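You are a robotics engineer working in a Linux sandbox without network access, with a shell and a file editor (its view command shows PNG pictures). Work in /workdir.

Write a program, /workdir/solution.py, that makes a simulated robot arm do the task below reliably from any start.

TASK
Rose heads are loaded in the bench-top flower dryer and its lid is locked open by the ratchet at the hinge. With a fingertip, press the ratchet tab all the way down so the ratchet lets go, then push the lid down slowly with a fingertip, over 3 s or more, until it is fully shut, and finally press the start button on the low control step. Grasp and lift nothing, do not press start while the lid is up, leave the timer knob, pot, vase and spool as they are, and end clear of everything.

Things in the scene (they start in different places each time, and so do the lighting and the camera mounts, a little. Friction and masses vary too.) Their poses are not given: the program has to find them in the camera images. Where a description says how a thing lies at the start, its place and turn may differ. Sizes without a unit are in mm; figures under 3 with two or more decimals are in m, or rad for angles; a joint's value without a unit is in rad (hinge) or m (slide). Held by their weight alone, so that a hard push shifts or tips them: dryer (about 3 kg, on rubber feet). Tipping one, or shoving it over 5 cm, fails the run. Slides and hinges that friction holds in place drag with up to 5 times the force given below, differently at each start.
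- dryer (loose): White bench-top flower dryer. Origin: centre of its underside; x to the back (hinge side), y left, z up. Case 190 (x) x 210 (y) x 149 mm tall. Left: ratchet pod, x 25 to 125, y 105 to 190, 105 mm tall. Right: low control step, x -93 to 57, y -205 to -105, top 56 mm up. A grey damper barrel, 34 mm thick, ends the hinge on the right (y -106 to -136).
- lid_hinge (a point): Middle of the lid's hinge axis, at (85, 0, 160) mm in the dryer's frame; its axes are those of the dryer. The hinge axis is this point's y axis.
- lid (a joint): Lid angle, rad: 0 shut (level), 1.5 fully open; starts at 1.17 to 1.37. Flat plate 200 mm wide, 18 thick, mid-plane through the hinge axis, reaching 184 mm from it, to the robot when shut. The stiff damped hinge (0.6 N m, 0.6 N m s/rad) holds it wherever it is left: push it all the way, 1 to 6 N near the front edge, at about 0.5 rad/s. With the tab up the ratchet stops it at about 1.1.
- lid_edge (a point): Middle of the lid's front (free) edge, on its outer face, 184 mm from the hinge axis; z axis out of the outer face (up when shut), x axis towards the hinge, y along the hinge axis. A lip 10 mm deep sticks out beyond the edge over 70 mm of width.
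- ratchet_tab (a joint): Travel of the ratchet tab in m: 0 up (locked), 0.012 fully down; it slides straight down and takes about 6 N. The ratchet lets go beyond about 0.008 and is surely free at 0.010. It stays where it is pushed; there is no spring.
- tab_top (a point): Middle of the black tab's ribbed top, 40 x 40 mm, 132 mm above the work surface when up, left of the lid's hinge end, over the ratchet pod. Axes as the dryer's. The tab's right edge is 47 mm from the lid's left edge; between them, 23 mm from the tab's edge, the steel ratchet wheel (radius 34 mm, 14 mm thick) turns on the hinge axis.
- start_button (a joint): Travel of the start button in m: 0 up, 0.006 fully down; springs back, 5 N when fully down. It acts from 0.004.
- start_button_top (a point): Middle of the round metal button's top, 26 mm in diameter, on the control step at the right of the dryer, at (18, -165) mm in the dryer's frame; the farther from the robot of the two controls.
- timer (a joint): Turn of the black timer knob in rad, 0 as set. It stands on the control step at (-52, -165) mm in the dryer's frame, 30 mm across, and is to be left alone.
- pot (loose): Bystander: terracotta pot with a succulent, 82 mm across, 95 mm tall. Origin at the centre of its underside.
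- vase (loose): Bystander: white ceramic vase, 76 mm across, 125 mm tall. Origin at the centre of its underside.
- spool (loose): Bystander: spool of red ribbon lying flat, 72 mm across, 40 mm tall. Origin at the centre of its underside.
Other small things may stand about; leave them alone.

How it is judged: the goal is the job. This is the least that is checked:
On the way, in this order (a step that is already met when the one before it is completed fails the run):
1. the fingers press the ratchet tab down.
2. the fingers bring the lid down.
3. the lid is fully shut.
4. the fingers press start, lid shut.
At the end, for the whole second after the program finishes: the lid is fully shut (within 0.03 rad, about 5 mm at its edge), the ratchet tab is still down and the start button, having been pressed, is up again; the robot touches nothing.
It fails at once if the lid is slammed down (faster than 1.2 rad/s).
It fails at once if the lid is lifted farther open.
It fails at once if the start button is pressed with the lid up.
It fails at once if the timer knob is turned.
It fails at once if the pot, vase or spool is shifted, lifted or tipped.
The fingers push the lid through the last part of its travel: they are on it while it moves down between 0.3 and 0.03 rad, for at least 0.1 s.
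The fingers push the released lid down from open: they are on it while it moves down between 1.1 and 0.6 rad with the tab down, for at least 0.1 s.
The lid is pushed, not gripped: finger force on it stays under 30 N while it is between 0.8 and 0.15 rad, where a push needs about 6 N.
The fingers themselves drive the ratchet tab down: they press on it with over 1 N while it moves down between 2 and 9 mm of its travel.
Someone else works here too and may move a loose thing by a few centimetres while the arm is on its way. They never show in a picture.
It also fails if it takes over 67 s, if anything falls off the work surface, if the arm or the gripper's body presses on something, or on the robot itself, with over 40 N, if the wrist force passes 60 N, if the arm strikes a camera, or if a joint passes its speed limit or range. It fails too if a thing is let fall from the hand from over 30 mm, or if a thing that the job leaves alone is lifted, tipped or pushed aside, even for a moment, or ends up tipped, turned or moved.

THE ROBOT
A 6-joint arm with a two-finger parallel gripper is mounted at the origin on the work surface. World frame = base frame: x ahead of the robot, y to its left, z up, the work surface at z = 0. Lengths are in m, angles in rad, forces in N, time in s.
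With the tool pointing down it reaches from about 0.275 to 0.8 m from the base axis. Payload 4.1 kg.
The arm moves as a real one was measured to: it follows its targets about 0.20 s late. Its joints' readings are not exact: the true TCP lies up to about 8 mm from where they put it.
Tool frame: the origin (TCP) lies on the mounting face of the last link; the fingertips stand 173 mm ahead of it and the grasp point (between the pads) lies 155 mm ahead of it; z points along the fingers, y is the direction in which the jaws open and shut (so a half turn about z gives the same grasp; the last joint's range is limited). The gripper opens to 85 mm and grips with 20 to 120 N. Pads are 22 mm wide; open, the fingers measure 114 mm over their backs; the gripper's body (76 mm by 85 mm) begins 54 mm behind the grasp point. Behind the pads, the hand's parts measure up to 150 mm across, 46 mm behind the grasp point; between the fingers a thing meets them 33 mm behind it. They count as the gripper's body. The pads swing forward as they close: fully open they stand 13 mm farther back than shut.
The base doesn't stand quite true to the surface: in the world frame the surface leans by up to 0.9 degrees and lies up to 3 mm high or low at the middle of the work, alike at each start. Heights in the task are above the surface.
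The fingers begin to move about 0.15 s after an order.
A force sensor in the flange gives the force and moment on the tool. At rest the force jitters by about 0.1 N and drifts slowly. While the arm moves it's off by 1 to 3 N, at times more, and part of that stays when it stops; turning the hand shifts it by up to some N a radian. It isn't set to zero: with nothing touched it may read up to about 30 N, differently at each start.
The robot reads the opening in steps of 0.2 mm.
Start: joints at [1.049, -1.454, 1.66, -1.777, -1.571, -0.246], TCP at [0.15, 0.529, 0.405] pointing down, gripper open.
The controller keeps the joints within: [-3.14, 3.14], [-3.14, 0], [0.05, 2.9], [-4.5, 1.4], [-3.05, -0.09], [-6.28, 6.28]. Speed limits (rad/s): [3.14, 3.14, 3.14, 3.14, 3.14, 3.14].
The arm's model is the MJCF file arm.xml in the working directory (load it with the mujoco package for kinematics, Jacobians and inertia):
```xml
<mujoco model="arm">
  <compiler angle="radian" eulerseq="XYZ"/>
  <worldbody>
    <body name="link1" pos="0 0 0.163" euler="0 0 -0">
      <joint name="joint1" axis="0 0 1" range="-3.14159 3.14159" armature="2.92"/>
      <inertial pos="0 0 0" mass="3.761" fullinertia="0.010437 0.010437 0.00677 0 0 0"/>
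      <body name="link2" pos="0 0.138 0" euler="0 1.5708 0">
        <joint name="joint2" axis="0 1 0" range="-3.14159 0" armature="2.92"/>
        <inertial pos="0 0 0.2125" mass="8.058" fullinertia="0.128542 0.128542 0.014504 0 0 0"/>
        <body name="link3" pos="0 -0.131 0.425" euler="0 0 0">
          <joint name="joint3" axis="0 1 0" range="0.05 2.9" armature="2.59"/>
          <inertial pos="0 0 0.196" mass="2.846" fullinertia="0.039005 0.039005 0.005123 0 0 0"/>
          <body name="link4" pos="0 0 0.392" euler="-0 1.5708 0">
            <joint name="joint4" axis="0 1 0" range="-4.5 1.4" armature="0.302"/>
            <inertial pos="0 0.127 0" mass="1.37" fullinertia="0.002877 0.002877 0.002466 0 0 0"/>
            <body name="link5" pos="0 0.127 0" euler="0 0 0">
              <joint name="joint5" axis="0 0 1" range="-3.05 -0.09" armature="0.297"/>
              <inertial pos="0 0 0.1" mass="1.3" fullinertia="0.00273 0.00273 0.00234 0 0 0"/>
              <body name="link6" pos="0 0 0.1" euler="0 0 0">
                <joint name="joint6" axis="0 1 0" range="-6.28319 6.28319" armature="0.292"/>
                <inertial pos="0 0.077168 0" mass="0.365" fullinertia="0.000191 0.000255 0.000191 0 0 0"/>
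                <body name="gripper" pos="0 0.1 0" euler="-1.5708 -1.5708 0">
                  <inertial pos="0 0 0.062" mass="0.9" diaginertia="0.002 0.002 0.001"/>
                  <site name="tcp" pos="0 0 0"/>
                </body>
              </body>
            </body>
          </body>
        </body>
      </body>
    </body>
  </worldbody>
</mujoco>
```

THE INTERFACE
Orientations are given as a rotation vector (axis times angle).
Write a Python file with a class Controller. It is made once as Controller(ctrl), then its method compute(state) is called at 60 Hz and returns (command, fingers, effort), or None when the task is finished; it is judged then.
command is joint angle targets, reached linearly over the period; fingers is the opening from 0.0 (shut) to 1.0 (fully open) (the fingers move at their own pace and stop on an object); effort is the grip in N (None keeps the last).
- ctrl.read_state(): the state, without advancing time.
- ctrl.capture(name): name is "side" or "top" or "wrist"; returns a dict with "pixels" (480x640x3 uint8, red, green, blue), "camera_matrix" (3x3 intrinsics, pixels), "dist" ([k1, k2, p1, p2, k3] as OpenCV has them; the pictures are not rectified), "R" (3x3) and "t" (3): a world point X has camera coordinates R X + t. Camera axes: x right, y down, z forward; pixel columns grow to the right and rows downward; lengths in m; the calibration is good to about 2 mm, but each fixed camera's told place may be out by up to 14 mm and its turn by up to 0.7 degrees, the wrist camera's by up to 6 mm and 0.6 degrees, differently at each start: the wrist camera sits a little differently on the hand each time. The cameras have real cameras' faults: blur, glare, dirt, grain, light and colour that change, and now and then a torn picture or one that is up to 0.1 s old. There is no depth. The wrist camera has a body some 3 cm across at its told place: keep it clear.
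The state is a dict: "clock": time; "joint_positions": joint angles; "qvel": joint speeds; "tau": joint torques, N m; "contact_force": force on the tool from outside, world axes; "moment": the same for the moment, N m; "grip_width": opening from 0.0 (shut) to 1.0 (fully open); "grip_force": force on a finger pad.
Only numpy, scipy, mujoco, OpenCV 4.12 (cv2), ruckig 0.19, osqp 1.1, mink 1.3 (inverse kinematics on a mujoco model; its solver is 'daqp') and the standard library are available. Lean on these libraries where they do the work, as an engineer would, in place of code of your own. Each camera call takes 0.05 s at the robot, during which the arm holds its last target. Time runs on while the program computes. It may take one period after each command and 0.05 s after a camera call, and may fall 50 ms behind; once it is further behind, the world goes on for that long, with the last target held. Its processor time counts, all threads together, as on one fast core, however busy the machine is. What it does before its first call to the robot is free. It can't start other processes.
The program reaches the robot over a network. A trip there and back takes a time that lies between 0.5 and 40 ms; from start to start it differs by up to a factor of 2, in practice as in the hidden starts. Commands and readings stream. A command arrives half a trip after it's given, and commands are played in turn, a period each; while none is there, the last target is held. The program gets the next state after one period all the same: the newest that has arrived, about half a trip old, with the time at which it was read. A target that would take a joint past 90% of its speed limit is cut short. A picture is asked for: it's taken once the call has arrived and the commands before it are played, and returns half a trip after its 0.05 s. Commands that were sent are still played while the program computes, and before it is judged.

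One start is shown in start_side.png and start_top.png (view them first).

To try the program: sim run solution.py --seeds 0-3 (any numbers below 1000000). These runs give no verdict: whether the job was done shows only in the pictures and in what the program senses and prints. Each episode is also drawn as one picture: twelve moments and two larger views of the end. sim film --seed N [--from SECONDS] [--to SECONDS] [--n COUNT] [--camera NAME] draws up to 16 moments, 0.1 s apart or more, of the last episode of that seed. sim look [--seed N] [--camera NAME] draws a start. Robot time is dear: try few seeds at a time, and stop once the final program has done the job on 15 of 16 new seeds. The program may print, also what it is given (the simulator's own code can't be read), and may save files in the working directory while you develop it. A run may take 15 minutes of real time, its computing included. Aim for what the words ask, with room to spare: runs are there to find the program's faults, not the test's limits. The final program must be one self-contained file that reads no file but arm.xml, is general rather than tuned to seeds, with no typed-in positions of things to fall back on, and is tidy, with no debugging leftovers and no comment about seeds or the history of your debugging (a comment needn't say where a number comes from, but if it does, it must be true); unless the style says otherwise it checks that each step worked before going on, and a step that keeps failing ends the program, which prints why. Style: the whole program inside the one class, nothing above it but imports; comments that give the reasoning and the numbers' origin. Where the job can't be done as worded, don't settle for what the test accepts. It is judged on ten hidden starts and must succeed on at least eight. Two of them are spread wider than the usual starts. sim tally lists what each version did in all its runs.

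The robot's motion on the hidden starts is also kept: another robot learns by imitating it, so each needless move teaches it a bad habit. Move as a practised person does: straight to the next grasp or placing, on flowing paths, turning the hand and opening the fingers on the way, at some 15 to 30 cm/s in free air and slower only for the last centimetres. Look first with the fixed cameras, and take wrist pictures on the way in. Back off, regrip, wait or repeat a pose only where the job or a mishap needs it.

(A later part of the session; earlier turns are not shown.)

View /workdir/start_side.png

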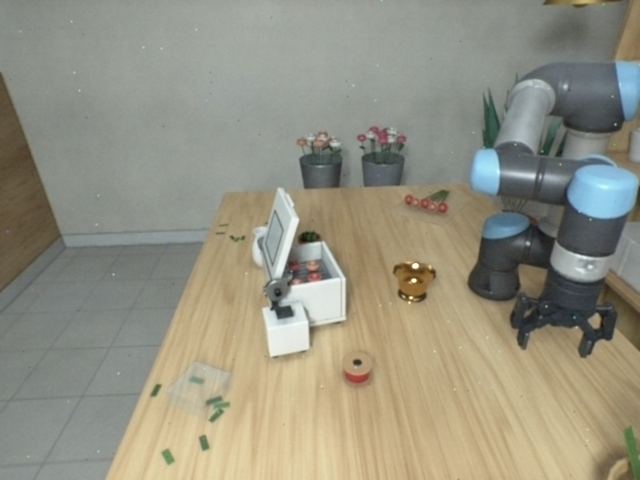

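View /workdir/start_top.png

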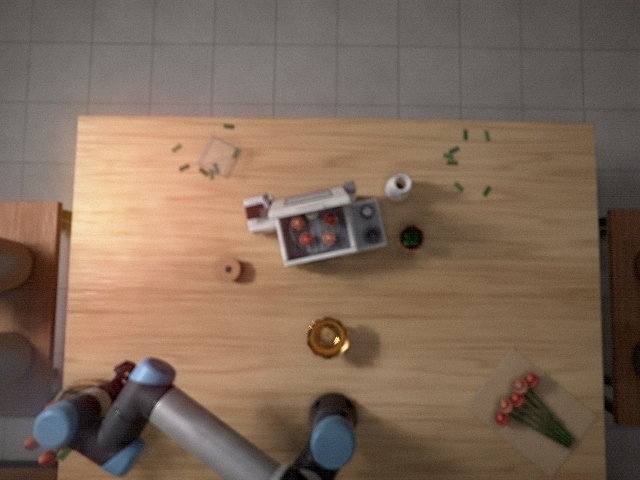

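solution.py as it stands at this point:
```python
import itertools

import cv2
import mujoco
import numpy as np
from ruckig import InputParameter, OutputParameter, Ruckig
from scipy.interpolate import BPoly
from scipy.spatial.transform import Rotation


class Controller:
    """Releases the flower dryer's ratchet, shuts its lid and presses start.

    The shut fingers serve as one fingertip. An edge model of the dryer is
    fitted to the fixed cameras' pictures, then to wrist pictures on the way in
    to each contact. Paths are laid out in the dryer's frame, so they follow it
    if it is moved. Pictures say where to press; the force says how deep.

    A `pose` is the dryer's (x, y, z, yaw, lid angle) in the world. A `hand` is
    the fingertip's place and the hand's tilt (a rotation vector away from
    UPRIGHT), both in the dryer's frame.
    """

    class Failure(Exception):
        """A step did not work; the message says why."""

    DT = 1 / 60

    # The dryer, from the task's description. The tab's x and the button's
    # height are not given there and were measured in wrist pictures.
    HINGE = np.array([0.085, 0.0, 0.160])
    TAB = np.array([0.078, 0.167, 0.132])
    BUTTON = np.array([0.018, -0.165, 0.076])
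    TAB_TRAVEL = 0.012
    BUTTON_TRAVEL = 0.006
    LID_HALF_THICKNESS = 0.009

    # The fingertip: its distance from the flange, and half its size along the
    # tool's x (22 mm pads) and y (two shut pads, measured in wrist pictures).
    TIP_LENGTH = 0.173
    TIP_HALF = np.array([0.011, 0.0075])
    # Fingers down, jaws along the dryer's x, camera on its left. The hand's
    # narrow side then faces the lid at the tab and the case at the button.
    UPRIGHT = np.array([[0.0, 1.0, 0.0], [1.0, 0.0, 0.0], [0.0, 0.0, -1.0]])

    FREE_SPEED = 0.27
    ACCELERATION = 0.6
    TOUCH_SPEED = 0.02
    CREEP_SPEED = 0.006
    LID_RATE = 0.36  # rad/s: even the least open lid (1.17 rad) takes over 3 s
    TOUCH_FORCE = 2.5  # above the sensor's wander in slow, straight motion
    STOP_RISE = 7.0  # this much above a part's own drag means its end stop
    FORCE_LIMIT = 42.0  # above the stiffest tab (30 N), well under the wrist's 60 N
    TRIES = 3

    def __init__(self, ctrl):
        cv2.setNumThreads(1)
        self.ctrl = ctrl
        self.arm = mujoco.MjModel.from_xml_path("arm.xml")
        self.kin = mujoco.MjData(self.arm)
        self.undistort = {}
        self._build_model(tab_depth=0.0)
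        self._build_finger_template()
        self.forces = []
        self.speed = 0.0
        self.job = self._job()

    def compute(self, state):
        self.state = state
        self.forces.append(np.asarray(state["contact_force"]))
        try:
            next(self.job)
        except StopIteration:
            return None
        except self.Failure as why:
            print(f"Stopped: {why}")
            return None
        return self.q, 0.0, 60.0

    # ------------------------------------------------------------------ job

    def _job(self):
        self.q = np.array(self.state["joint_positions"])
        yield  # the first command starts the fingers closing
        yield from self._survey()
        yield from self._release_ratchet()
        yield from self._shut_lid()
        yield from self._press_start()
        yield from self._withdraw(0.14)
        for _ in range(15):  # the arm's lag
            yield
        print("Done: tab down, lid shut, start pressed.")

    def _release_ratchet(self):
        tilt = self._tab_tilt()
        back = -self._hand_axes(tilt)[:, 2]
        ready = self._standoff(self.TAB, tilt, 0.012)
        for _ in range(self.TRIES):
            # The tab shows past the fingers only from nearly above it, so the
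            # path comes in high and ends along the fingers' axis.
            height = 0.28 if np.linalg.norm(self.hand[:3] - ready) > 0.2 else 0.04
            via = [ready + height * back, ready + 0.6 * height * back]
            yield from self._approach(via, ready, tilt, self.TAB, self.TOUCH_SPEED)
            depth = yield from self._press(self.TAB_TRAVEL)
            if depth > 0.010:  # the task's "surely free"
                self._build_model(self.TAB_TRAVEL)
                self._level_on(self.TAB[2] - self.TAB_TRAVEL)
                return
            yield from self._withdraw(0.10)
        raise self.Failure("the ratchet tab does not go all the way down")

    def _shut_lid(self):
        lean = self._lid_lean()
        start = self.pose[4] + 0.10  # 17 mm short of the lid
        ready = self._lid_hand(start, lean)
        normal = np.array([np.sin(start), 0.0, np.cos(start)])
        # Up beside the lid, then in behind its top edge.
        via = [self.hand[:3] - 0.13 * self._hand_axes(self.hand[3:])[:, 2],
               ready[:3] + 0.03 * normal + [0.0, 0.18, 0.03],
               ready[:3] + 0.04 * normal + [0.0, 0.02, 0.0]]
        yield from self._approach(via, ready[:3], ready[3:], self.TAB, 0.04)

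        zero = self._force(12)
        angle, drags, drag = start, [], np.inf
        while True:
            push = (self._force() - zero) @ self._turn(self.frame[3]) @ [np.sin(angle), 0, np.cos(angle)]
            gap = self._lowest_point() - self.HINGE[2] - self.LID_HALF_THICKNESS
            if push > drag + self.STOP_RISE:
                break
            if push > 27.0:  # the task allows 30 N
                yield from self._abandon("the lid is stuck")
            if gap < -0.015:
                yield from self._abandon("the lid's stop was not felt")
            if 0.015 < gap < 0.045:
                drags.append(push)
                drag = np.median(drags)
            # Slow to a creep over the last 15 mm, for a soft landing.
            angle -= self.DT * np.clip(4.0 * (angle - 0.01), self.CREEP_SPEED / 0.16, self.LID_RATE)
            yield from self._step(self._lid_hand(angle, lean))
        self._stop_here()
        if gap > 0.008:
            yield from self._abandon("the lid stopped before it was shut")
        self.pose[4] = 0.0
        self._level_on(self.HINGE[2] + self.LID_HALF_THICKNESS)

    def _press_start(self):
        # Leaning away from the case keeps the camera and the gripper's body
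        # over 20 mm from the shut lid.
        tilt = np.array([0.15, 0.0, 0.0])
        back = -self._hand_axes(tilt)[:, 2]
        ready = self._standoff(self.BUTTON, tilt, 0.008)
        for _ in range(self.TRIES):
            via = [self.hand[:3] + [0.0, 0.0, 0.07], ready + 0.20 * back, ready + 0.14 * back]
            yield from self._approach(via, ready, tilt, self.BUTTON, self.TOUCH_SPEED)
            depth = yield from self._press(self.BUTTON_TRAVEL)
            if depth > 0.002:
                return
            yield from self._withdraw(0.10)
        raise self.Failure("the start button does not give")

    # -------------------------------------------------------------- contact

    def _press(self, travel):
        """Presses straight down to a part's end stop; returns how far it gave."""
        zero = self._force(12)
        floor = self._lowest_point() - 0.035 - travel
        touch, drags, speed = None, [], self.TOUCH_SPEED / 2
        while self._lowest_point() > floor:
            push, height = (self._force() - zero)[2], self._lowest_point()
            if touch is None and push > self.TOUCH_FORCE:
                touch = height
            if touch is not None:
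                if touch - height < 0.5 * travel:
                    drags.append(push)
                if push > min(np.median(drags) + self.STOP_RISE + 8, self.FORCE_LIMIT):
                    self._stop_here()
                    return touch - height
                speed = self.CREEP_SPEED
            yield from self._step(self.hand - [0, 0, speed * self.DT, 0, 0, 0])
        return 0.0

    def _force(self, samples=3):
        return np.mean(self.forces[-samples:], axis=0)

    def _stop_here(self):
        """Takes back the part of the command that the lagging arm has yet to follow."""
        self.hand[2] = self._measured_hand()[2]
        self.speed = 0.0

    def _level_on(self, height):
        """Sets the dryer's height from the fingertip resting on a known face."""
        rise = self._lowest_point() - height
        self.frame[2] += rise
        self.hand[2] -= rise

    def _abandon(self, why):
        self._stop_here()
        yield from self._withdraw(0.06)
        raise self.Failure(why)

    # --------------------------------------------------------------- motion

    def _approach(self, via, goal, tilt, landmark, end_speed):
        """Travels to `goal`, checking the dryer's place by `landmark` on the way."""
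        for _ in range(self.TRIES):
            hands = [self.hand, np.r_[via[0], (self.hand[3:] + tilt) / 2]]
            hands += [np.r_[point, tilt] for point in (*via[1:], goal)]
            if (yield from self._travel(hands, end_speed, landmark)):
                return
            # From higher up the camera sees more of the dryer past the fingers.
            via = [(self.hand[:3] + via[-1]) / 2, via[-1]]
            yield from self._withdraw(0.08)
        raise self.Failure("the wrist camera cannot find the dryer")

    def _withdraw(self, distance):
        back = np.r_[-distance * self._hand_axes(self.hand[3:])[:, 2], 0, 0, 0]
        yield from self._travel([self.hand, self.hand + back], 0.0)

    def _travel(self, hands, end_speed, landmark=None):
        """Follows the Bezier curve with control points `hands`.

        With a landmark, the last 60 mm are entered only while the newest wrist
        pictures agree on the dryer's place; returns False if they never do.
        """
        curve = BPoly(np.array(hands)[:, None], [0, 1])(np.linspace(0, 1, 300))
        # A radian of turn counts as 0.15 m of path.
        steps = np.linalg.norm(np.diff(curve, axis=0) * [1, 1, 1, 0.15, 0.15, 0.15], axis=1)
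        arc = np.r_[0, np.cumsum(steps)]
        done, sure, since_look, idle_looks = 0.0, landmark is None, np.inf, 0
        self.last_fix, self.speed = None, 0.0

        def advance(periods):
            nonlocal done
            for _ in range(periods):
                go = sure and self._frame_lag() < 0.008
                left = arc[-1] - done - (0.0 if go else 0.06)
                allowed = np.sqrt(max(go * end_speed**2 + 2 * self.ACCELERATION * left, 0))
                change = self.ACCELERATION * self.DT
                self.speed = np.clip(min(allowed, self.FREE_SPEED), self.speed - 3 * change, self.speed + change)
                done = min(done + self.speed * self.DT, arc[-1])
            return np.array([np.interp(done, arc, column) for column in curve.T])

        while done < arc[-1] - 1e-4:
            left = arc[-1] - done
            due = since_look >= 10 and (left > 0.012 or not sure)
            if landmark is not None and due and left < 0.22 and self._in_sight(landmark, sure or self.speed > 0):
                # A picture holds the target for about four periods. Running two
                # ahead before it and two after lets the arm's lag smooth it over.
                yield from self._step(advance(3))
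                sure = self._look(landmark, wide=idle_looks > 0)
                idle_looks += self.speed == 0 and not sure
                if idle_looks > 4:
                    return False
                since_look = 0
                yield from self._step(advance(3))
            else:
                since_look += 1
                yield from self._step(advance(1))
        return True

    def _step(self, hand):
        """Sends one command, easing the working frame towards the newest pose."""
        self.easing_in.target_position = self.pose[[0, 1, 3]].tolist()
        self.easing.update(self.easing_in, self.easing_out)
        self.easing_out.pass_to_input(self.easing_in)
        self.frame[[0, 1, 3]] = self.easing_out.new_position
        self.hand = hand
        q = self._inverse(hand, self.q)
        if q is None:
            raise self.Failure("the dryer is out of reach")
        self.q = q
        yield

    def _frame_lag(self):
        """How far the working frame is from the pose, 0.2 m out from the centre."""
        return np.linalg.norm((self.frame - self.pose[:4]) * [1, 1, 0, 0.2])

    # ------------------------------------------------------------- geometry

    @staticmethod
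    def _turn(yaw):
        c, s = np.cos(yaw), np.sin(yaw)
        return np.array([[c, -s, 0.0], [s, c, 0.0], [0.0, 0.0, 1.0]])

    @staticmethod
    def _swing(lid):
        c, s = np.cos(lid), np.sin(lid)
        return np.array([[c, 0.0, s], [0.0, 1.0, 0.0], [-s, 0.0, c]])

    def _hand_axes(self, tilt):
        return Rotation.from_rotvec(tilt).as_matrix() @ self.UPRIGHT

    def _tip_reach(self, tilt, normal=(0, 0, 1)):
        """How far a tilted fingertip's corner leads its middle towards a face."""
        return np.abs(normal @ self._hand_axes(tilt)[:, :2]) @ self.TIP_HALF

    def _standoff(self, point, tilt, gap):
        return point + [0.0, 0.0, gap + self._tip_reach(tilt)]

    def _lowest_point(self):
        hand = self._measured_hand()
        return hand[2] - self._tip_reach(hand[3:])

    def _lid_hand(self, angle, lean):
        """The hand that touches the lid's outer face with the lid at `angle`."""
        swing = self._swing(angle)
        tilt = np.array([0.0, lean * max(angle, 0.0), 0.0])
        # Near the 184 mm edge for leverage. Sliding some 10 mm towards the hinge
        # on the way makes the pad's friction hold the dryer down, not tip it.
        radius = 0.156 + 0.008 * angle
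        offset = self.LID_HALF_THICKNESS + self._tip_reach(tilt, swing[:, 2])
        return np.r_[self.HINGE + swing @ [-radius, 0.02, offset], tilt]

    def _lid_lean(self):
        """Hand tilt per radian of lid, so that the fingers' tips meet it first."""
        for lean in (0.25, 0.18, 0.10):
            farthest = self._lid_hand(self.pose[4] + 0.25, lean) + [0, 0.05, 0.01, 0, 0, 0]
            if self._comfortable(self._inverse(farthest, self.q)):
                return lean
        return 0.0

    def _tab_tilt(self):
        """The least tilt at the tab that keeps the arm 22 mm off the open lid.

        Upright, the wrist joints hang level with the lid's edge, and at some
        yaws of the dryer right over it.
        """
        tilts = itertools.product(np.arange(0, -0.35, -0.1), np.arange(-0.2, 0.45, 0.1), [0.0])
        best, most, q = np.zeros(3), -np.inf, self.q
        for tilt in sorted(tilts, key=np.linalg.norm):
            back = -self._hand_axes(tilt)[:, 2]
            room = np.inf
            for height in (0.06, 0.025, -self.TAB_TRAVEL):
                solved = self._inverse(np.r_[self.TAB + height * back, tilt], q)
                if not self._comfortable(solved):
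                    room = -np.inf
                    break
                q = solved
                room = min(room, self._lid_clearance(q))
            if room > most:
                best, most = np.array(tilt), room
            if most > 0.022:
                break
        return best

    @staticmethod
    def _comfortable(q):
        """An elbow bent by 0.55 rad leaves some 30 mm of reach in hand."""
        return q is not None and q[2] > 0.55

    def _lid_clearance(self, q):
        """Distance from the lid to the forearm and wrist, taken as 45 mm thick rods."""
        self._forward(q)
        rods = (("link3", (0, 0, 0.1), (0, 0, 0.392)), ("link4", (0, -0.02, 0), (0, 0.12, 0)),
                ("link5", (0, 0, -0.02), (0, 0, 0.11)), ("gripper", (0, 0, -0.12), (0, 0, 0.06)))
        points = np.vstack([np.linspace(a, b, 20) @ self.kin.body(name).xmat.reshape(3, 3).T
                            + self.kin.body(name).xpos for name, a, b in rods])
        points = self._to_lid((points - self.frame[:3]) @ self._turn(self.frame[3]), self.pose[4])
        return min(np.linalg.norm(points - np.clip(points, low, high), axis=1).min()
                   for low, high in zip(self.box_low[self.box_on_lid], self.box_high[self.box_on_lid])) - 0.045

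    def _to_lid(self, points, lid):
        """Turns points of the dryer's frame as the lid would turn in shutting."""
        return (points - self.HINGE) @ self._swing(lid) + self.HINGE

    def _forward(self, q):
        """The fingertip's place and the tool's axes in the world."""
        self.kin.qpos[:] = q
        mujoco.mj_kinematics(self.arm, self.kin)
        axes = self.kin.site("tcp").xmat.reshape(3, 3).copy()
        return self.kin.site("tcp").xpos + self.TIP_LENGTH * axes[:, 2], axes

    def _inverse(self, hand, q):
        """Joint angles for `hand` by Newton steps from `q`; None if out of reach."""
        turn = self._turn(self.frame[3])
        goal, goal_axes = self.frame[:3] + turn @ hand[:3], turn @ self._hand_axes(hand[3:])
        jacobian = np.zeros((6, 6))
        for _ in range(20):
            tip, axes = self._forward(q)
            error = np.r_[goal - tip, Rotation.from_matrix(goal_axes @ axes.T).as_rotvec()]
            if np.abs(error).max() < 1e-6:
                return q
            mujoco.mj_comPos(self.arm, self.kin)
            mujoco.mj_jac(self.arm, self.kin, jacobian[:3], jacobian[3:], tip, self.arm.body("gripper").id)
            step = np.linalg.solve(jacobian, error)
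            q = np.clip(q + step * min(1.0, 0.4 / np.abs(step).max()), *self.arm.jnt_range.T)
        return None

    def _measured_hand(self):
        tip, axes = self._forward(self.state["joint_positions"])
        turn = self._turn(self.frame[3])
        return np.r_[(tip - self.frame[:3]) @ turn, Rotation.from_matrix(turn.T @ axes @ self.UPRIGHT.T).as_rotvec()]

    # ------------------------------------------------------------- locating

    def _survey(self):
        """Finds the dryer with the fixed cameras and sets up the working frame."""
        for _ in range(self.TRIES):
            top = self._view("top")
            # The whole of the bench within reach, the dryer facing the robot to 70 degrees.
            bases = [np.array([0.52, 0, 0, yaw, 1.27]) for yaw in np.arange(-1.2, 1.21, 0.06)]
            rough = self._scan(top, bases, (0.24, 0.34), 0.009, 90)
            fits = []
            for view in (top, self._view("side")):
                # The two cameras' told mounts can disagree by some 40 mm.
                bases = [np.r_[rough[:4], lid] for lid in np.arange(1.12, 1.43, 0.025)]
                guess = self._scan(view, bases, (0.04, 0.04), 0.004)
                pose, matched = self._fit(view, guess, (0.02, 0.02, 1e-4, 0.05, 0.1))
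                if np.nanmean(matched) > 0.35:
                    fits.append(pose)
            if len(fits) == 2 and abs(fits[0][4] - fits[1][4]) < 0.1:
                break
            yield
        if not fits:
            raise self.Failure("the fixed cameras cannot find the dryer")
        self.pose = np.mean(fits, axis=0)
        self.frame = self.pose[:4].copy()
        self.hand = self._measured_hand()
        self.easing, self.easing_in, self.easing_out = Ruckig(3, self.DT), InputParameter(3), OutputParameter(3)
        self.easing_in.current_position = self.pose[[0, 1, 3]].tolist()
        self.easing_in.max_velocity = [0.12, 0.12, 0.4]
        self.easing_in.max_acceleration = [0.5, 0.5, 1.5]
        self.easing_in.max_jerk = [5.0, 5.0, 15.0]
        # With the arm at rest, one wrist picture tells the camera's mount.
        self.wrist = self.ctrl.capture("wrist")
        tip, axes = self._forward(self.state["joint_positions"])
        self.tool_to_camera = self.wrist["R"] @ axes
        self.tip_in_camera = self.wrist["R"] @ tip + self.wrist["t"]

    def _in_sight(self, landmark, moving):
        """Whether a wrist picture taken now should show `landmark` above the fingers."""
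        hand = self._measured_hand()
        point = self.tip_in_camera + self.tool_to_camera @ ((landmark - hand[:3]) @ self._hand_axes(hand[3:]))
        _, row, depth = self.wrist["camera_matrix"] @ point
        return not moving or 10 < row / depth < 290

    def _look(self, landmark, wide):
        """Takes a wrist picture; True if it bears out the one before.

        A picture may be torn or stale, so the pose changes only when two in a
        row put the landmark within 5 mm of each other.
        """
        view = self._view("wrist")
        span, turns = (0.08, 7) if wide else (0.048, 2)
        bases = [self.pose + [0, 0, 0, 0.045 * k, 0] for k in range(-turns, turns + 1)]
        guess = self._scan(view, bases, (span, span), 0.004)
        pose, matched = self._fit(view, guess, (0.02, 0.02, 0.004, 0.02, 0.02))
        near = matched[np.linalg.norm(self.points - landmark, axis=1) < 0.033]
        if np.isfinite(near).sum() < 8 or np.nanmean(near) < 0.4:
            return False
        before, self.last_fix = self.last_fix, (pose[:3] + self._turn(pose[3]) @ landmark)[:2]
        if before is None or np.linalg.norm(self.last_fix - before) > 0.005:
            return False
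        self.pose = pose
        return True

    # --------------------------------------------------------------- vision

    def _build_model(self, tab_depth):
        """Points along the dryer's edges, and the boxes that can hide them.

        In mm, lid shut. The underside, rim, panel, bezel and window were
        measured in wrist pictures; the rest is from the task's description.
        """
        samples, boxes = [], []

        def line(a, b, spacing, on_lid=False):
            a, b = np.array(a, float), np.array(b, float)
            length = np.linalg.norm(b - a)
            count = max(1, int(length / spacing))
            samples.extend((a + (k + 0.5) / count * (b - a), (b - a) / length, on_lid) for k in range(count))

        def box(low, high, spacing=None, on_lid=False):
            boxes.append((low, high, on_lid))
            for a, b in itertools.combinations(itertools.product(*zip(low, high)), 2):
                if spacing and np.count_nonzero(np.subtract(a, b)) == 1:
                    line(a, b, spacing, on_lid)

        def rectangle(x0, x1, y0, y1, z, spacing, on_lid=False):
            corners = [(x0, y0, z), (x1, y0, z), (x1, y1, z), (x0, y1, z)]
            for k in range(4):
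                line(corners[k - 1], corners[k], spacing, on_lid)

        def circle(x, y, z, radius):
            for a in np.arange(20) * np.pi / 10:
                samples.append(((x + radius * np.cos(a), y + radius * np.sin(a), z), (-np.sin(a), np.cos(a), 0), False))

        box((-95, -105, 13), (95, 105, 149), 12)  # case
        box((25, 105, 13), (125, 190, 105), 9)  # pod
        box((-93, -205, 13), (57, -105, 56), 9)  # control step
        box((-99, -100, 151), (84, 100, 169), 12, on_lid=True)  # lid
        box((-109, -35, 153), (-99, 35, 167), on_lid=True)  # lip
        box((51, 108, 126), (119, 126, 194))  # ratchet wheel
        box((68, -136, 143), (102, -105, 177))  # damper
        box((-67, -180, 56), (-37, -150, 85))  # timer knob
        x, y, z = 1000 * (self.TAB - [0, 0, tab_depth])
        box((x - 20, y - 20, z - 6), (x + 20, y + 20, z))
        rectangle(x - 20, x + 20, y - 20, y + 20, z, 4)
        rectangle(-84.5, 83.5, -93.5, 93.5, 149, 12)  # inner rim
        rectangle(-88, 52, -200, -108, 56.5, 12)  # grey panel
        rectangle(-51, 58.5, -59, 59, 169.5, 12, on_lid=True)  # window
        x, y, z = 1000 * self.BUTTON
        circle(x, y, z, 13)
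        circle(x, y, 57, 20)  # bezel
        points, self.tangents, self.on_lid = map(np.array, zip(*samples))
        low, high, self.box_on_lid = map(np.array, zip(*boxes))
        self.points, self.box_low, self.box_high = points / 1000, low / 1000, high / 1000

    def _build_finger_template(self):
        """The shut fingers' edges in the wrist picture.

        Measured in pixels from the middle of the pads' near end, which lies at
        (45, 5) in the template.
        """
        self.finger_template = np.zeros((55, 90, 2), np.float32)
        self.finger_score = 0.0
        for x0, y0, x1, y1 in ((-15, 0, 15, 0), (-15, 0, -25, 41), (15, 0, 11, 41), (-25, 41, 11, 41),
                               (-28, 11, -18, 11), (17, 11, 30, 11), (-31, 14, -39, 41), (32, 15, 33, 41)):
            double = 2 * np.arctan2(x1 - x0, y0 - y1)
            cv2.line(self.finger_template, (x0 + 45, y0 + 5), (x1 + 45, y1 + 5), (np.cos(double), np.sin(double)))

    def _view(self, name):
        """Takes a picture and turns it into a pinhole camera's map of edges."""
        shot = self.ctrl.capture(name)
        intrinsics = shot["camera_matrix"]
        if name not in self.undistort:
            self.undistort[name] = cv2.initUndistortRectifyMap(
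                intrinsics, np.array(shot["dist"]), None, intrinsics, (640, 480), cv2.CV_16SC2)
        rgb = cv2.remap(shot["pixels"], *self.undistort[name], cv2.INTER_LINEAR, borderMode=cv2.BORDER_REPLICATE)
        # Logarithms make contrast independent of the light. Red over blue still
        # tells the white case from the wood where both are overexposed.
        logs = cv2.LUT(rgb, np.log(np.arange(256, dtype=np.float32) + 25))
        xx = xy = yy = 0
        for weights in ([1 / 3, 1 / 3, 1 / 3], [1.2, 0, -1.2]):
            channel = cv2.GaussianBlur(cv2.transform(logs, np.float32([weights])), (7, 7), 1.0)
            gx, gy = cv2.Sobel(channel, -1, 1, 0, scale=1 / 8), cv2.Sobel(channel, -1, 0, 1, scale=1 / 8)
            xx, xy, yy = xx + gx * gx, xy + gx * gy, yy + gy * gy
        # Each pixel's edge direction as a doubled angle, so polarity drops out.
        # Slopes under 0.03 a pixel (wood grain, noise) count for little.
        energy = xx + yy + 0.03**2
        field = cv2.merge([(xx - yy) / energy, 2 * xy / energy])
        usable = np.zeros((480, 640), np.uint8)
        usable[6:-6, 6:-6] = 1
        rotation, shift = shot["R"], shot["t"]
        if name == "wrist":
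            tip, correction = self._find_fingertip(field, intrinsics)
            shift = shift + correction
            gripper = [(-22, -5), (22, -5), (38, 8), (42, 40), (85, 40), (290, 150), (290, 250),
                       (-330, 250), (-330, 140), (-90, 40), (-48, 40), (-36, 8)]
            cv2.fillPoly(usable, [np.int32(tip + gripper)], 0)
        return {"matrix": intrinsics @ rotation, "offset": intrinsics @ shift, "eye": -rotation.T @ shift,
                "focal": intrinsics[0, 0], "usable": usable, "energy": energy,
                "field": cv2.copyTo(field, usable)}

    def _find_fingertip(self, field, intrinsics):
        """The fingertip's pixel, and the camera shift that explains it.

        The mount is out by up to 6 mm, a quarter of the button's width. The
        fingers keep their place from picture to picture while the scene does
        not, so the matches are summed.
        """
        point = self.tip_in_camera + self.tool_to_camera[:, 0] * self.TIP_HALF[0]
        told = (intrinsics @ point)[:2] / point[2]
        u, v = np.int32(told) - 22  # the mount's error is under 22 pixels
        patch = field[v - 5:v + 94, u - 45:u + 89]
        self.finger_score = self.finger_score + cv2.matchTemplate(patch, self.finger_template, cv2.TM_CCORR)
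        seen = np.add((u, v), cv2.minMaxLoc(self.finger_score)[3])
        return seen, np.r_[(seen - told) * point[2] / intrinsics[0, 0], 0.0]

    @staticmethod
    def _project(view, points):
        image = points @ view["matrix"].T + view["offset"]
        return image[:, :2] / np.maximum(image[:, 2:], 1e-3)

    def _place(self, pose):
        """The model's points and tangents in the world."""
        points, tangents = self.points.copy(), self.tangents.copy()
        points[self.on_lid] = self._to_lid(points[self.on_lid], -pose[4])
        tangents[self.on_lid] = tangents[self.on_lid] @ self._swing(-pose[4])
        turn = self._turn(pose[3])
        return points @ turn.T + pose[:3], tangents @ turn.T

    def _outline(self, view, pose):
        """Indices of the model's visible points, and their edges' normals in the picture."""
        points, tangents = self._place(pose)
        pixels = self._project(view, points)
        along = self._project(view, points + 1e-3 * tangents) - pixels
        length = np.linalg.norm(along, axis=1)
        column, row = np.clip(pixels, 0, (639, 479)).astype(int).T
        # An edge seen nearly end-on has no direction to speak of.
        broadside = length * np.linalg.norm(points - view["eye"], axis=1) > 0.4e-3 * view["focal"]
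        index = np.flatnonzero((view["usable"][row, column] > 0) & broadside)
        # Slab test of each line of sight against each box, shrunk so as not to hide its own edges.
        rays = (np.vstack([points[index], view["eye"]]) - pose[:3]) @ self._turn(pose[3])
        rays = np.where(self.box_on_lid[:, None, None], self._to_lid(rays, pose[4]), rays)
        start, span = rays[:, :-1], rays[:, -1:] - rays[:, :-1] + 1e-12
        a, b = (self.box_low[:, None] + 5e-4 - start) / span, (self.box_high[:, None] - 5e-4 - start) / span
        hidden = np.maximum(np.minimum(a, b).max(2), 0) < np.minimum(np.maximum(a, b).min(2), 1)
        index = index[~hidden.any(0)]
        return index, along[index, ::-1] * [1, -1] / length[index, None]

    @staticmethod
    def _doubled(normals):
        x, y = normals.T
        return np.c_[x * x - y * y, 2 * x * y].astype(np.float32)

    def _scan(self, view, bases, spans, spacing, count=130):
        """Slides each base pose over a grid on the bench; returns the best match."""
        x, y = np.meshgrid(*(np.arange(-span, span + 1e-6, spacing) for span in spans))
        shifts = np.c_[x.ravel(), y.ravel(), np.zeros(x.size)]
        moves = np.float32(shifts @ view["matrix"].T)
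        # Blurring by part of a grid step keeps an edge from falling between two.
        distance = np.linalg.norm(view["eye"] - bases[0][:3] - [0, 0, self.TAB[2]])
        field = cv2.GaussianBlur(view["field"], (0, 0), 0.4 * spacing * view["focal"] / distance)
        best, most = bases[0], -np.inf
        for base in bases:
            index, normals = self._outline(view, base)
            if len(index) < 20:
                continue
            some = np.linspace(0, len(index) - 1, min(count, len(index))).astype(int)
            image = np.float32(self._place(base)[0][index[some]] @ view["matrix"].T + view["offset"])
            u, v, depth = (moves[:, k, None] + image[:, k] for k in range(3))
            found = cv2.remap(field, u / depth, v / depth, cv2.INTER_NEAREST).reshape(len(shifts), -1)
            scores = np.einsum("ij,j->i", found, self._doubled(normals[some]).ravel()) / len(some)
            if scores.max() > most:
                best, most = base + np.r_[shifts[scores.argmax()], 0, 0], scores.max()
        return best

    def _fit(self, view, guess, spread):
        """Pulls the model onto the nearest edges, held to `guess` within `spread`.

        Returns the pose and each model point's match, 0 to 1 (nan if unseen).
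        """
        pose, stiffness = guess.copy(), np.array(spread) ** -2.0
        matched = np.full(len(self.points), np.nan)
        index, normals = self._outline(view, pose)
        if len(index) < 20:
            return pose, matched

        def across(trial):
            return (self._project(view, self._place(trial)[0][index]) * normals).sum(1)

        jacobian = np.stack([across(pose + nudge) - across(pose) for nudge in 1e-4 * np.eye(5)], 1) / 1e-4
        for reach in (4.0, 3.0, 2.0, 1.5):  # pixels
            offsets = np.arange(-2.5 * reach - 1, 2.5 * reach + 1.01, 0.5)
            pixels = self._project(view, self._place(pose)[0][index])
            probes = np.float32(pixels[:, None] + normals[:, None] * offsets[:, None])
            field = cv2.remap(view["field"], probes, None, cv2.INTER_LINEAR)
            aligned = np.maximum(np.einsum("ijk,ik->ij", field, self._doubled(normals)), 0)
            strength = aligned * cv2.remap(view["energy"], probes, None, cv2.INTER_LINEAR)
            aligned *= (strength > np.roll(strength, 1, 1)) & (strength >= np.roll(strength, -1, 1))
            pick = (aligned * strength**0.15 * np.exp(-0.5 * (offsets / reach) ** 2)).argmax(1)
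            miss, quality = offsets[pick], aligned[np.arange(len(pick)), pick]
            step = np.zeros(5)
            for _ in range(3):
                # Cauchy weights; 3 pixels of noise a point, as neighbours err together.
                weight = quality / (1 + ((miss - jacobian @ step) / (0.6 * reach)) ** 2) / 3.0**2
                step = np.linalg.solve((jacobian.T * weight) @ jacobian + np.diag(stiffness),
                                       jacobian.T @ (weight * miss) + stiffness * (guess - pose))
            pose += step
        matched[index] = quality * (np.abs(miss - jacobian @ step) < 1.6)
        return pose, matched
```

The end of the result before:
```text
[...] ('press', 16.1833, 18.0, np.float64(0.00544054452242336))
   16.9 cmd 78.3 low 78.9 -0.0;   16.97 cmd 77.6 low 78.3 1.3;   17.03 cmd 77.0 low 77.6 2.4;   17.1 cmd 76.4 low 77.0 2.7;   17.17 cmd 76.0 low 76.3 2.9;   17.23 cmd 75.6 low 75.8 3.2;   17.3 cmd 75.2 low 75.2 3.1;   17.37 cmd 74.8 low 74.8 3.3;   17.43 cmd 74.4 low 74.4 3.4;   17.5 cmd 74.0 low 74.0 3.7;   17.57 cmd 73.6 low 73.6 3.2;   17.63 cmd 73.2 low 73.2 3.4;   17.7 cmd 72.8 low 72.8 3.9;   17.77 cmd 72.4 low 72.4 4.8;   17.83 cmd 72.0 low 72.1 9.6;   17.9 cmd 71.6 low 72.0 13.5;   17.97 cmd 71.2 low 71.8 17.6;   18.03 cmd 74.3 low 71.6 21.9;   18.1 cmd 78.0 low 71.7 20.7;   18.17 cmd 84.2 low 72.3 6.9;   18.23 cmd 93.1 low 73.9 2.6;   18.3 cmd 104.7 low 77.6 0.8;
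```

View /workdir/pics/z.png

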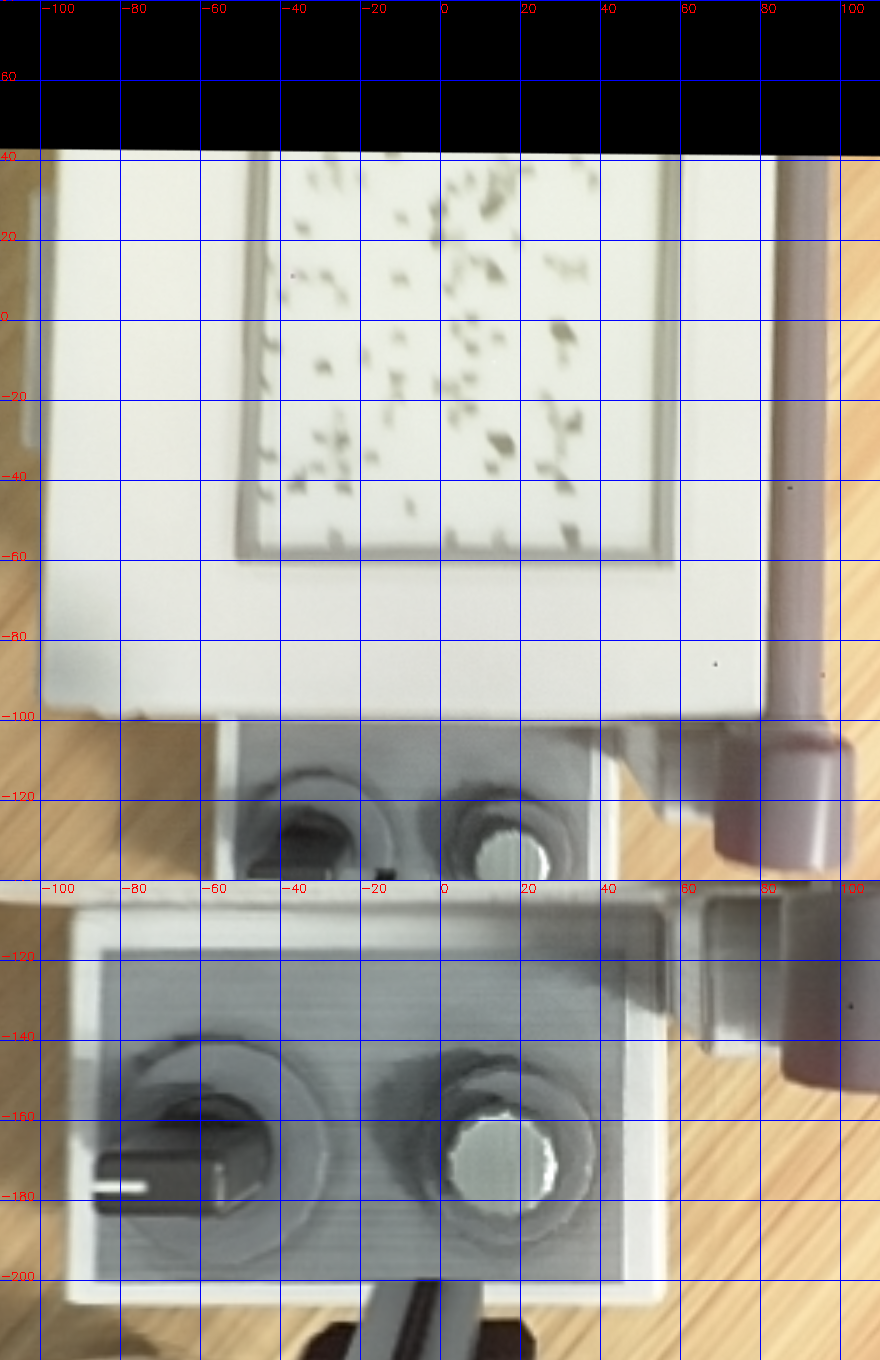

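```bash
cd /workdir; cat > dev/edit1.py <<'E'
s=open('solution.py').read()
def rep(a,b):
    global s
    assert s.count(a)==1,(s.count(a),a); s=s.replace(a,b)
def between(a,b,new):
    global s
    i=s.index(a);j=s.index(b,i); s=s[:i]+new+s[j:]
rep("import cv2\nimport mujoco","import cv2\nimport mink\nimport mujoco")
rep("""The tab's x and the button's
    # height are not given there and were measured in wrist pictures.""","""Not given there: the tab's x was
    # measured in wrist pictures, the button's height by touch.""")
rep("-0.165, 0.076]","-0.165, 0.0785]")
between("    FREE_SPEED =","    def __init__","""    FREE_SPEED = 0.27
    ACCELERATION = 0.6
    TOUCH_SPEED = 0.022
    # An end stop was measured to build 7 to 13 N per mm commanded, and the arm
    # needs 0.1 s to react: at 6 mm/s the force overshoots by under 10 N.
    CREEP_SPEED = 0.006
    LID_RATE = 0.34  # rad/s: even the least open lid (1.17 rad) takes 3.4 s
    TOUCH_FORCE = 3.0  # half the tab's 6 N, above the sensor's wander in slow motion
    STOP_RISE = 7.0  # this much above a part's own drag means its end stop
    FORCE_LIMIT = 42.0  # above the stiffest tab (30 N), well under the wrist's 60 N
    TRIES = 3

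""")
rep("""        self.arm = mujoco.MjModel.from_xml_path("arm.xml")
        self.kin = mujoco.MjData(self.arm)
""","""        spec = mujoco.MjSpec.from_file("arm.xml")
        spec.body("gripper").add_site(name="tip", pos=[0, 0, self.TIP_LENGTH])
        spec.joint("joint3").range = [0.3, 2.9]  # off the stretched-out singularity
        self.arm = spec.compile()
        self.kin = mink.Configuration(self.arm)
        # At the edge of its reach the hand gives up tilt rather than place.
        self.tip_task = mink.FrameTask("tip", "site", position_cost=1.0, orientation_cost=0.02)
        self.limits = [mink.ConfigurationLimit(self.arm)]
""")
rep("_withdraw(0.14)","_withdraw(0.11)")
rep("""            depth = yield from self._press(self.TAB_TRAVEL)
            if depth > 0.010:  # the task's "surely free\"""","""            sunk = yield from self._press(self.TAB[2], self.TAB_TRAVEL, self.FORCE_LIMIT)
            if sunk > 0.010:  # the task's "surely free\"""")
rep("""            if push > 27.0:  # the task allows 30 N""","""            # The task allows 30 N while the lid is on its way.
            if push > (27.0 if gap > 0.015 else self.FORCE_LIMIT):""")
rep("""ready + 0.20 * back, ready + 0.14 * back]""","""ready + 0.17 * back, ready + 0.14 * back]""")
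rep("""            depth = yield from self._press(self.BUTTON_TRAVEL)
            if depth > 0.002:
                return""","""            # Twice the spring's 5 N bottoms the button. The spring is too soft
            # to feel surely, so the check is the height at which the finger
            # stopped: the bezel around the button lies some 6 mm lower still.
            yield from self._press(self.BUTTON[2], self.BUTTON_TRAVEL, 10.0)
            if abs(self._lowest_point() - self.BUTTON[2] + self.BUTTON_TRAVEL) < 0.004:
                return""")
rep("the start button does not give","the finger does not find the start button's end stop")
between("    def _press(self","    def _force(",'''    def _press(self, top, travel, limit):
        """Presses a part straight down until its end stop or `limit` N is felt.

        Returns how far it sank under the finger, 0 if nothing stopped it.
        """
        touch, drags, zero = None, [], None
        while (height := self._lowest_point()) > top - travel - 0.011:
            if touch is None:
                # The sensor's zero wanders, so it is taken from just before.
                zero = np.mean(self.forces[-24:-8], axis=0)
            push = (self._force() - zero)[2]
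            if touch is None and push > self.TOUCH_FORCE:
                touch, drags = height, []
            elif push < 0.7 * self.TOUCH_FORCE:
                touch = None
            if touch is not None:
                sliding = touch - height < 0.7 * travel
                if sliding:
                    drags.append(push)
                if push > limit or (not sliding and push > np.median(drags) + self.STOP_RISE):
                    self._stop_here()
                    return touch - height
            # The command runs ahead of the arm, so it is the command that must
            # slow down before the stop. A soft part's touch is felt late.
            stop = (top if touch is None else max(touch, top - 0.002)) - travel
            far = self.hand[2] - self._tip_reach(self.hand[3:]) > stop + 0.0015
            speed = self.TOUCH_SPEED if far else self.CREEP_SPEED
            yield from self._step(self.hand - [0, 0, speed * self.DT, 0, 0, 0])
        return 0.0

''')
rep("""        self.hand[2] = self._measured_hand()[2]
        self.speed = 0.0
""","""        self.hand[2] = self._measured_hand()[2]
""")
rep("        self.speed = 0.0\n        self.job","        self.job")
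between("        # A radian of turn counts","    def _step(",'''        # A radian of turn counts as 0.25 m of path, which keeps it near 1 rad/s.
        steps = np.linalg.norm(np.diff(curve, axis=0) * [1, 1, 1, 0.25, 0.25, 0.25], axis=1)
        arc = np.r_[0, np.cumsum(steps)]
        done, speed, sure = 0.0, 0.0, landmark is None
        since_look, idle_looks = np.inf, 0

        def advance(periods):
            nonlocal done, speed
            for _ in range(periods):
                left = arc[-1] - done
                if sure and self._frame_lag() < 0.006 + 0.15 * left:
                    allowed = np.sqrt(end_speed**2 + 2 * self.ACCELERATION * left)
                else:
                    allowed = np.sqrt(2 * self.ACCELERATION * max(left - 0.06, 0))
                change = self.ACCELERATION * self.DT
                speed = np.clip(min(allowed, self.FREE_SPEED), speed - 3 * change, speed + change)
                done = min(done + speed * self.DT, arc[-1])
            return np.array([np.interp(done, arc, column) for column in curve.T])

        while (left := arc[-1] - done) > 1e-4:
            waiting = not sure and speed == 0 and left < 0.07
            due = landmark is not None and left < 0.28 and since_look >= (10 if sure else 4)
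            if due and (waiting or self._in_sight(landmark)):
                # A picture holds the target for about four periods. Running two
                # ahead before it and two after lets the arm's lag smooth it over.
                yield from self._step(advance(3))
                sure = self._look(landmark, wide=waiting)
                since_look, idle_looks = 0, idle_looks + waiting
                if idle_looks > 4 and not sure:
                    return False
                yield from self._step(advance(3))
            else:
                since_look += 1
                yield from self._step(advance(1))
        return True

''')
rep("""        With a landmark, the last 60 mm are entered only while the newest wrist
        pictures agree on the dryer's place; returns False if they never do.""","""        With a landmark, the last 60 mm (the ratchet wheel's height over the
        tab) are entered only while the newest wrist picture confirms the
        dryer's place; returns False if none does.""")
rep("""        q = self._inverse(hand, self.q)
        if q is None:
            raise self.Failure("the dryer is out of reach")
        self.q = q
""","""        q, miss = self._inverse(hand, self.q)
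        if miss > 0.008:
            raise self.Failure("the dryer is out of reach")
        self.q = q
""")
rep("""        # Near the 184 mm edge for leverage. Sliding some 10 mm towards the hinge
        # on the way makes the pad's friction hold the dryer down, not tip it.
        radius = 0.156 + 0.008 * angle""","""        # Near the 184 mm edge for leverage. Sliding some 10 mm towards the hinge
        # while the lid is steep makes the pad's friction hold the dryer down
        # against a push that would otherwise tend to tip it.
        radius = 0.157 + 0.005 * angle**3""")
rep("self._inverse(farthest, self.q))","self._inverse(farthest, self.q)[0])")
between("        best, most, q = np.zeros(3)","    def _lid_clearance",'''        best, most, q = np.zeros(3), -np.inf, self.q
        for tilt in sorted(tilts, key=np.linalg.norm):
            back = -self._hand_axes(tilt)[:, 2]
            room = np.inf
            for height in (0.05, 0.02, -self.TAB_TRAVEL):
                q = self._inverse(np.r_[self.TAB + height * back, tilt], q)[0]
                room = min(room, self._lid_clearance(q) if self._comfortable(q) else -np.inf)
                if room <= most:
                    break
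            if room > most:
                best, most = np.array(tilt), room
            if most > 0.022:
                break
        return best

    @staticmethod
    def _comfortable(q):
        """An elbow bent by 0.45 rad leaves a little reach in hand for corrections."""
        return q[2] > 0.45

''')
rep("""forearm and wrist, taken as 45 mm thick rods.""","""forearm and wrist, taken as rods of 45 mm radius.""")
rep("""self.kin.body(name).xmat.reshape(3, 3).T
                            + self.kin.body(name).xpos""","""self.kin.data.body(name).xmat.reshape(3, 3).T
                            + self.kin.data.body(name).xpos""")
between("        self.kin.qpos[:] = q","    def _measured_hand",'''        self.kin.update(np.asarray(q))
        tip = self.kin.data.site("tip")
        return tip.xpos.copy(), tip.xmat.reshape(3, 3).copy()

    def _inverse(self, hand, q):
        """Joint angles for `hand`, found from `q`, and by how much they miss its place."""
        turn = self._turn(self.frame[3])
        goal = self.frame[:3] + turn @ hand[:3]
        axes = mink.SO3.from_matrix(turn @ self._hand_axes(hand[3:]))
        self.tip_task.set_target(mink.SE3.from_rotation_and_translation(axes, goal))
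        self.kin.update(q)
        for _ in range(15):
            step = mink.solve_ik(self.kin, [self.tip_task], 1.0, "daqp", damping=1e-7, limits=self.limits)
            size = np.abs(step).max()
            self.kin.integrate_inplace(step, 0.4 / max(size, 0.4))
            if size < 1e-3:
                break
        return self.kin.q, np.linalg.norm(self.kin.data.site("tip").xpos - goal)

''')
rep("self.frame = self.pose[:4].copy()","self.last_fix = self.pose\n        self.frame = self.pose[:4].copy()")
rep("def _in_sight(self, landmark, moving):","def _in_sight(self, landmark):")
rep("""        _, row, depth = self.wrist["camera_matrix"] @ point
        return not moving or 10 < row / depth < 290""","""        column, row, depth = self.wrist["camera_matrix"] @ point
        return 30 < row / depth < 280 and 60 < column / depth < 580  # the fingertip is at row 286""")
between('        """Takes a wrist picture; True','        view = self._view("wrist")','''        """Takes a wrist picture; True if it confirms where the dryer is.

        A picture may be torn or stale, so it counts only if it puts the
        landmark within 5 mm of where the pose or the picture before had it.
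        """
''')
between("        before, self.last_fix =","        self.pose = pose\n        return True","""        now, *before = ((p[:3] + self._turn(p[3]) @ landmark)[:2] for p in (pose, self.pose, self.last_fix))
        self.last_fix = pose
        if np.linalg.norm(before - now, axis=1).min() > 0.005:
            return False
""")
rep("(84, 100, 169)","(83, 100, 169)")
rep("(-37, -150, 85)","(-37, -150, 95)")
rep("rectangle(-88, 52, -200, -108, 56.5, 12)","rectangle(-85, 46, -200, -117, 56.5, 10)")
rep("rectangle(-51, 58.5, -59, 59, 169.5","rectangle(-50, 58, -61, 61, 169.5")
rep("circle(x, y, 57, 20)","circle(x, y, 66, 20)")
open('solution.py','w').write(s)
E
python dev/edit1.py
cat >> dev/off.py <<'E'
  rng=np.random.default_rng(0)
  for _ in range(14): run(tuple(float(v) for v in np.round([rng.uniform(.56,.62),rng.uniform(-.17,.17),0,rng.uniform(-.75,.3),1.37],2)))
E
time python dev/off.py | grep -v Done
cat > dev/replay.py <<'E'
import sys;sys.path.insert(0,'.')
import pickle,glob,numpy as np,cv2,time
from solution import Controller as C
np.set_printoptions(precision=4,suppress=True,linewidth=170)
for f in sorted(glob.glob('data/r_*'))[-int(sys.argv[1]):]:
    log,pics,ev=pickle.load(open(f,'rb'));print(f)
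    class W:
        def capture(s,n): return s.shot
    w=W();c=C(w);w0=[p for p in pics if p['name']=='wrist'][0]['shot'];tip,axes=c._forward(log[0]['st']['joint_positions']);c.tool_to_camera=w0['R']@axes;c.tip_in_camera=w0['R']@tip+w0['t']
    fit=c._fit;o=[]
    c._fit=lambda *a:(o.append(fit(*a)),o[-1])[1]
    for p in [p for p in pics if 'ok' in p]:
        c._build_model(.012 if ev and p['t']>ev[0][2] else 0);w.shot=p['shot'];c.pose=c.last_fix=p['prior'];t=time.time();ok=c._look(p['lm'],False);r,m=o[-1]
        near=m[np.linalg.norm(c.points-p['lm'],axis=1)<.033];print('%.2f'%p['t'],r,ok,'%.2f near %d %.2f  %.3fs'%(np.nanmean(m),np.isfinite(near).sum(),np.nanmean(near),time.time()-t))
E
python dev/replay.py 2
```

```text
(0.5, 0, 0, 0, 1.27) 13.9 {'arm': 0.033, 'hand': 0.021, 'tip': 0.024, 'el': 0.937, 'qd': 1.832}
(0.58, 0.12, 0, -0.45, 1.37) 14.5 {'arm': 0.02, 'hand': 0.021, 'tip': 0.024, 'el': 0.32, 'qd': 1.649}
(0.62, 0.15, 0, -0.7, 1.37) 14.7 {'arm': 0.012, 'hand': 0.021, 'tip': 0.025, 'el': 0.31, 'qd': 1.749}
(0.62, -0.15, 0, 0.7, 1.17) 14.0 {'arm': 0.023, 'hand': 0.021, 'tip': 0.025, 'el': 0.551, 'qd': 1.849}
(0.42, 0.15, 0, 0.75, 1.37) 13.6 {'arm': 0.022, 'hand': 0.021, 'tip': 0.025, 'el': 1.156, 'qd': 1.523}
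(0.4, -0.17, 0, -0.75, 1.37) 14.9 {'arm': 0.027, 'hand': 0.021, 'tip': 0.024, 'el': 0.992, 'qd': 1.074}
(0.4, -0.17, 0, 0.75, 1.17) 13.7 {'arm': 0.023, 'hand': 0.021, 'tip': 0.025, 'el': 1.436, 'qd': 1.649}
(0.42, 0.17, 0, -0.3, 1.17) 13.2 {'arm': 0.023, 'hand': 0.021, 'tip': 0.024, 'el': 1.105, 'qd': 1.275}
(0.55, 0, 0, -0.2, 1.37) 14.3 {'arm': 0.022, 'hand': 0.021, 'tip': 0.024, 'el': 0.856, 'qd': 1.652}
(0.65, 0.0, 0, 0, 1.37) 14.5 {'arm': 0.033, 'hand': 0.021, 'tip': 0.024, 'el': 0.589, 'qd': 1.337}
(0.6, -0.08, 0.0, -0.71, 1.37) 15.1 {'arm': 0.018, 'hand': 0.021, 'tip': 0.024, 'el': 0.312, 'qd': 1.684}
(0.56, 0.11, 0.0, 0.21, 1.37) 14.0 {'arm': 0.033, 'hand': 0.021, 'tip': 0.024, 'el': 0.792, 'qd': 1.477}
(0.6, 0.08, 0.0, -0.18, 1.37) 14.5 {'arm': 0.021, 'hand': 0.021, 'tip': 0.024, 'el': 0.31, 'qd': 1.73}
(0.62, 0.11, 0.0, -0.75, 1.37) 14.8 {'arm': 0.011, 'hand': 0.021, 'tip': 0.025, 'el': 0.328, 'qd': 1.706}
(0.61, -0.16, 0.0, 0.02, 1.37) 14.8 {'arm': 0.022, 'hand': 0.021, 'tip': 0.024, 'el': 0.816, 'qd': 1.161}
(0.57, 0.12, 0.0, -0.18, 1.37) 14.3 {'arm': 0.026, 'hand': 0.021, 'tip': 0.024, 'el': 0.304, 'qd': 1.951}
(0.58, -0.03, 0.0, -0.72, 1.37) 15.0 {'arm': 0.023, 'hand': 0.021, 'tip': 0.024, 'el': 0.358, 'qd': 1.734}
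(0.57, 0.06, 0.0, -0.07, 1.37) 14.2 {'arm': 0.022, 'hand': 0.021, 'tip': 0.024, 'el': 0.742, 'qd': 1.687}
(0.6, -0.04, 0.0, 0.3, 1.37) 14.3 {'arm': 0.022, 'hand': 0.021, 'tip': 0.024, 'el': 0.762, 'qd': 1.468}
(0.62, 0.06, 0.0, -0.07, 1.37) 14.3 {'arm': 0.022, 'hand': 0.021, 'tip': 0.024, 'el': 0.719, 'qd': 1.433}
(0.6, -0.04, 0.0, -0.61, 1.37) 15.0 {'arm': 0.018, 'hand': 0.021, 'tip': 0.024, 'el': 0.313, 'qd': 1.821}
(0.6, 0.01, 0.0, -0.42, 1.37) 14.8 {'arm': 0.019, 'hand': 0.021, 'tip': 0.024, 'el': 0.319, 'qd': 1.839}
(0.59, 0.13, 0.0, 0.23, 1.37) 14.0 {'arm': 0.033, 'hand': 0.021, 'tip': 0.024, 'el': 0.859, 'qd': 1.166}
(0.58, 0.02, 0.0, -0.41, 1.37) 14.7 {'arm': 0.023, 'hand': 0.021, 'tip': 0.024, 'el': 0.315, 'qd': 1.726}
data/r_1799218200688241.pkl
2.21 [ 0.4687  0.0717 -0.0007  0.7038  1.206 ] False 0.71 near 40 0.59  0.822s
2.47 [ 0.4678  0.0719 -0.0013  0.7041  1.206 ] False 0.59 near 40 0.53  0.075s
2.73 [ 0.4682  0.071  -0.0014  0.7047  1.206 ] True 0.72 near 40 0.65  0.074s
3.00 [ 0.4674  0.0711 -0.0011  0.703   1.206 ] True 0.77 near 33 0.80  0.065s
7.28 [ 0.4674  0.0709 -0.0033  0.7028  1.206 ] True 0.71 near 40 0.63  0.066s
7.54 [ 0.4676  0.0727 -0.0022  0.7074  1.206 ] True 0.73 near 40 0.88  0.068s
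7.81 [ 0.4678  0.0725 -0.0021  0.71    1.193 ] True 0.67 near 40 0.85  0.082s
8.07 [ 0.4682  0.0705 -0.0018  0.7112  1.1724] True 0.52 near 40 0.55  0.081s
13.67 [ 0.4661  0.0662 -0.0039  0.716  -0.0039] True 0.59 near 38 0.63  0.085s
13.93 [ 0.4659  0.0679 -0.0022  0.7109 -0.0037] True 0.60 near 40 0.52  0.060s
14.19 [ 0.4662  0.069  -0.0009  0.7068 -0.0075] True 0.57 near 39 0.54  0.063s
data/r_1799218204547382.pkl
3.17 [ 0.5726 -0.006   0.0003 -0.3266  1.266 ] False 0.51 near 40 0.73  0.964s
3.44 [ 0.5728 -0.0064  0.0006 -0.3254  1.2671] False 0.53 near 40 0.73  0.057s
3.71 [ 0.5728 -0.0067  0.0023 -0.3222  1.2671] True 0.56 near 40 0.75  0.056s
3.97 [ 0.5733 -0.0069  0.0035 -0.323   1.2671] True 0.58 near 31 0.71  0.059s
8.28 [ 0.5729 -0.0072  0.0011 -0.3235  1.2671] True 0.55 near 32 0.80  0.062s
8.55 [ 0.5725 -0.007   0.0013 -0.3246  1.2671] True 0.51 near 40 0.70  0.061s
8.82 [ 0.5726 -0.0072  0.0022 -0.3251  1.2678] True 0.48 near 40 0.48  0.067s
9.08 [ 0.572  -0.0087  0.0034 -0.324   1.2639] True 0.44 near 40 0.45  0.073s
14.90 [ 0.5734 -0.009   0.0034 -0.3304  0.0031] True 0.40 near 37 0.59  0.089s
15.17 [ 0.5731 -0.0104  0.0011 -0.3323 -0.0014] True 0.57 near 40 0.71  0.091s
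15.43 [ 0.5723 -0.0099  0.0015 -0.3251 -0.0051] True 0.58 near 40 0.62  0.082s
15.70 [ 0.575  -0.0111  0.0022 -0.3409 -0.    ] True 0.54 near 37 0.71  0.068s
15.97 [ 0.574  -0.0107  0.002  -0.3348 -0.0045] True 0.52 near 31 0.72  0.068s

real	1m0.507s
user	1m0.226s
sys	0m0.502s
```

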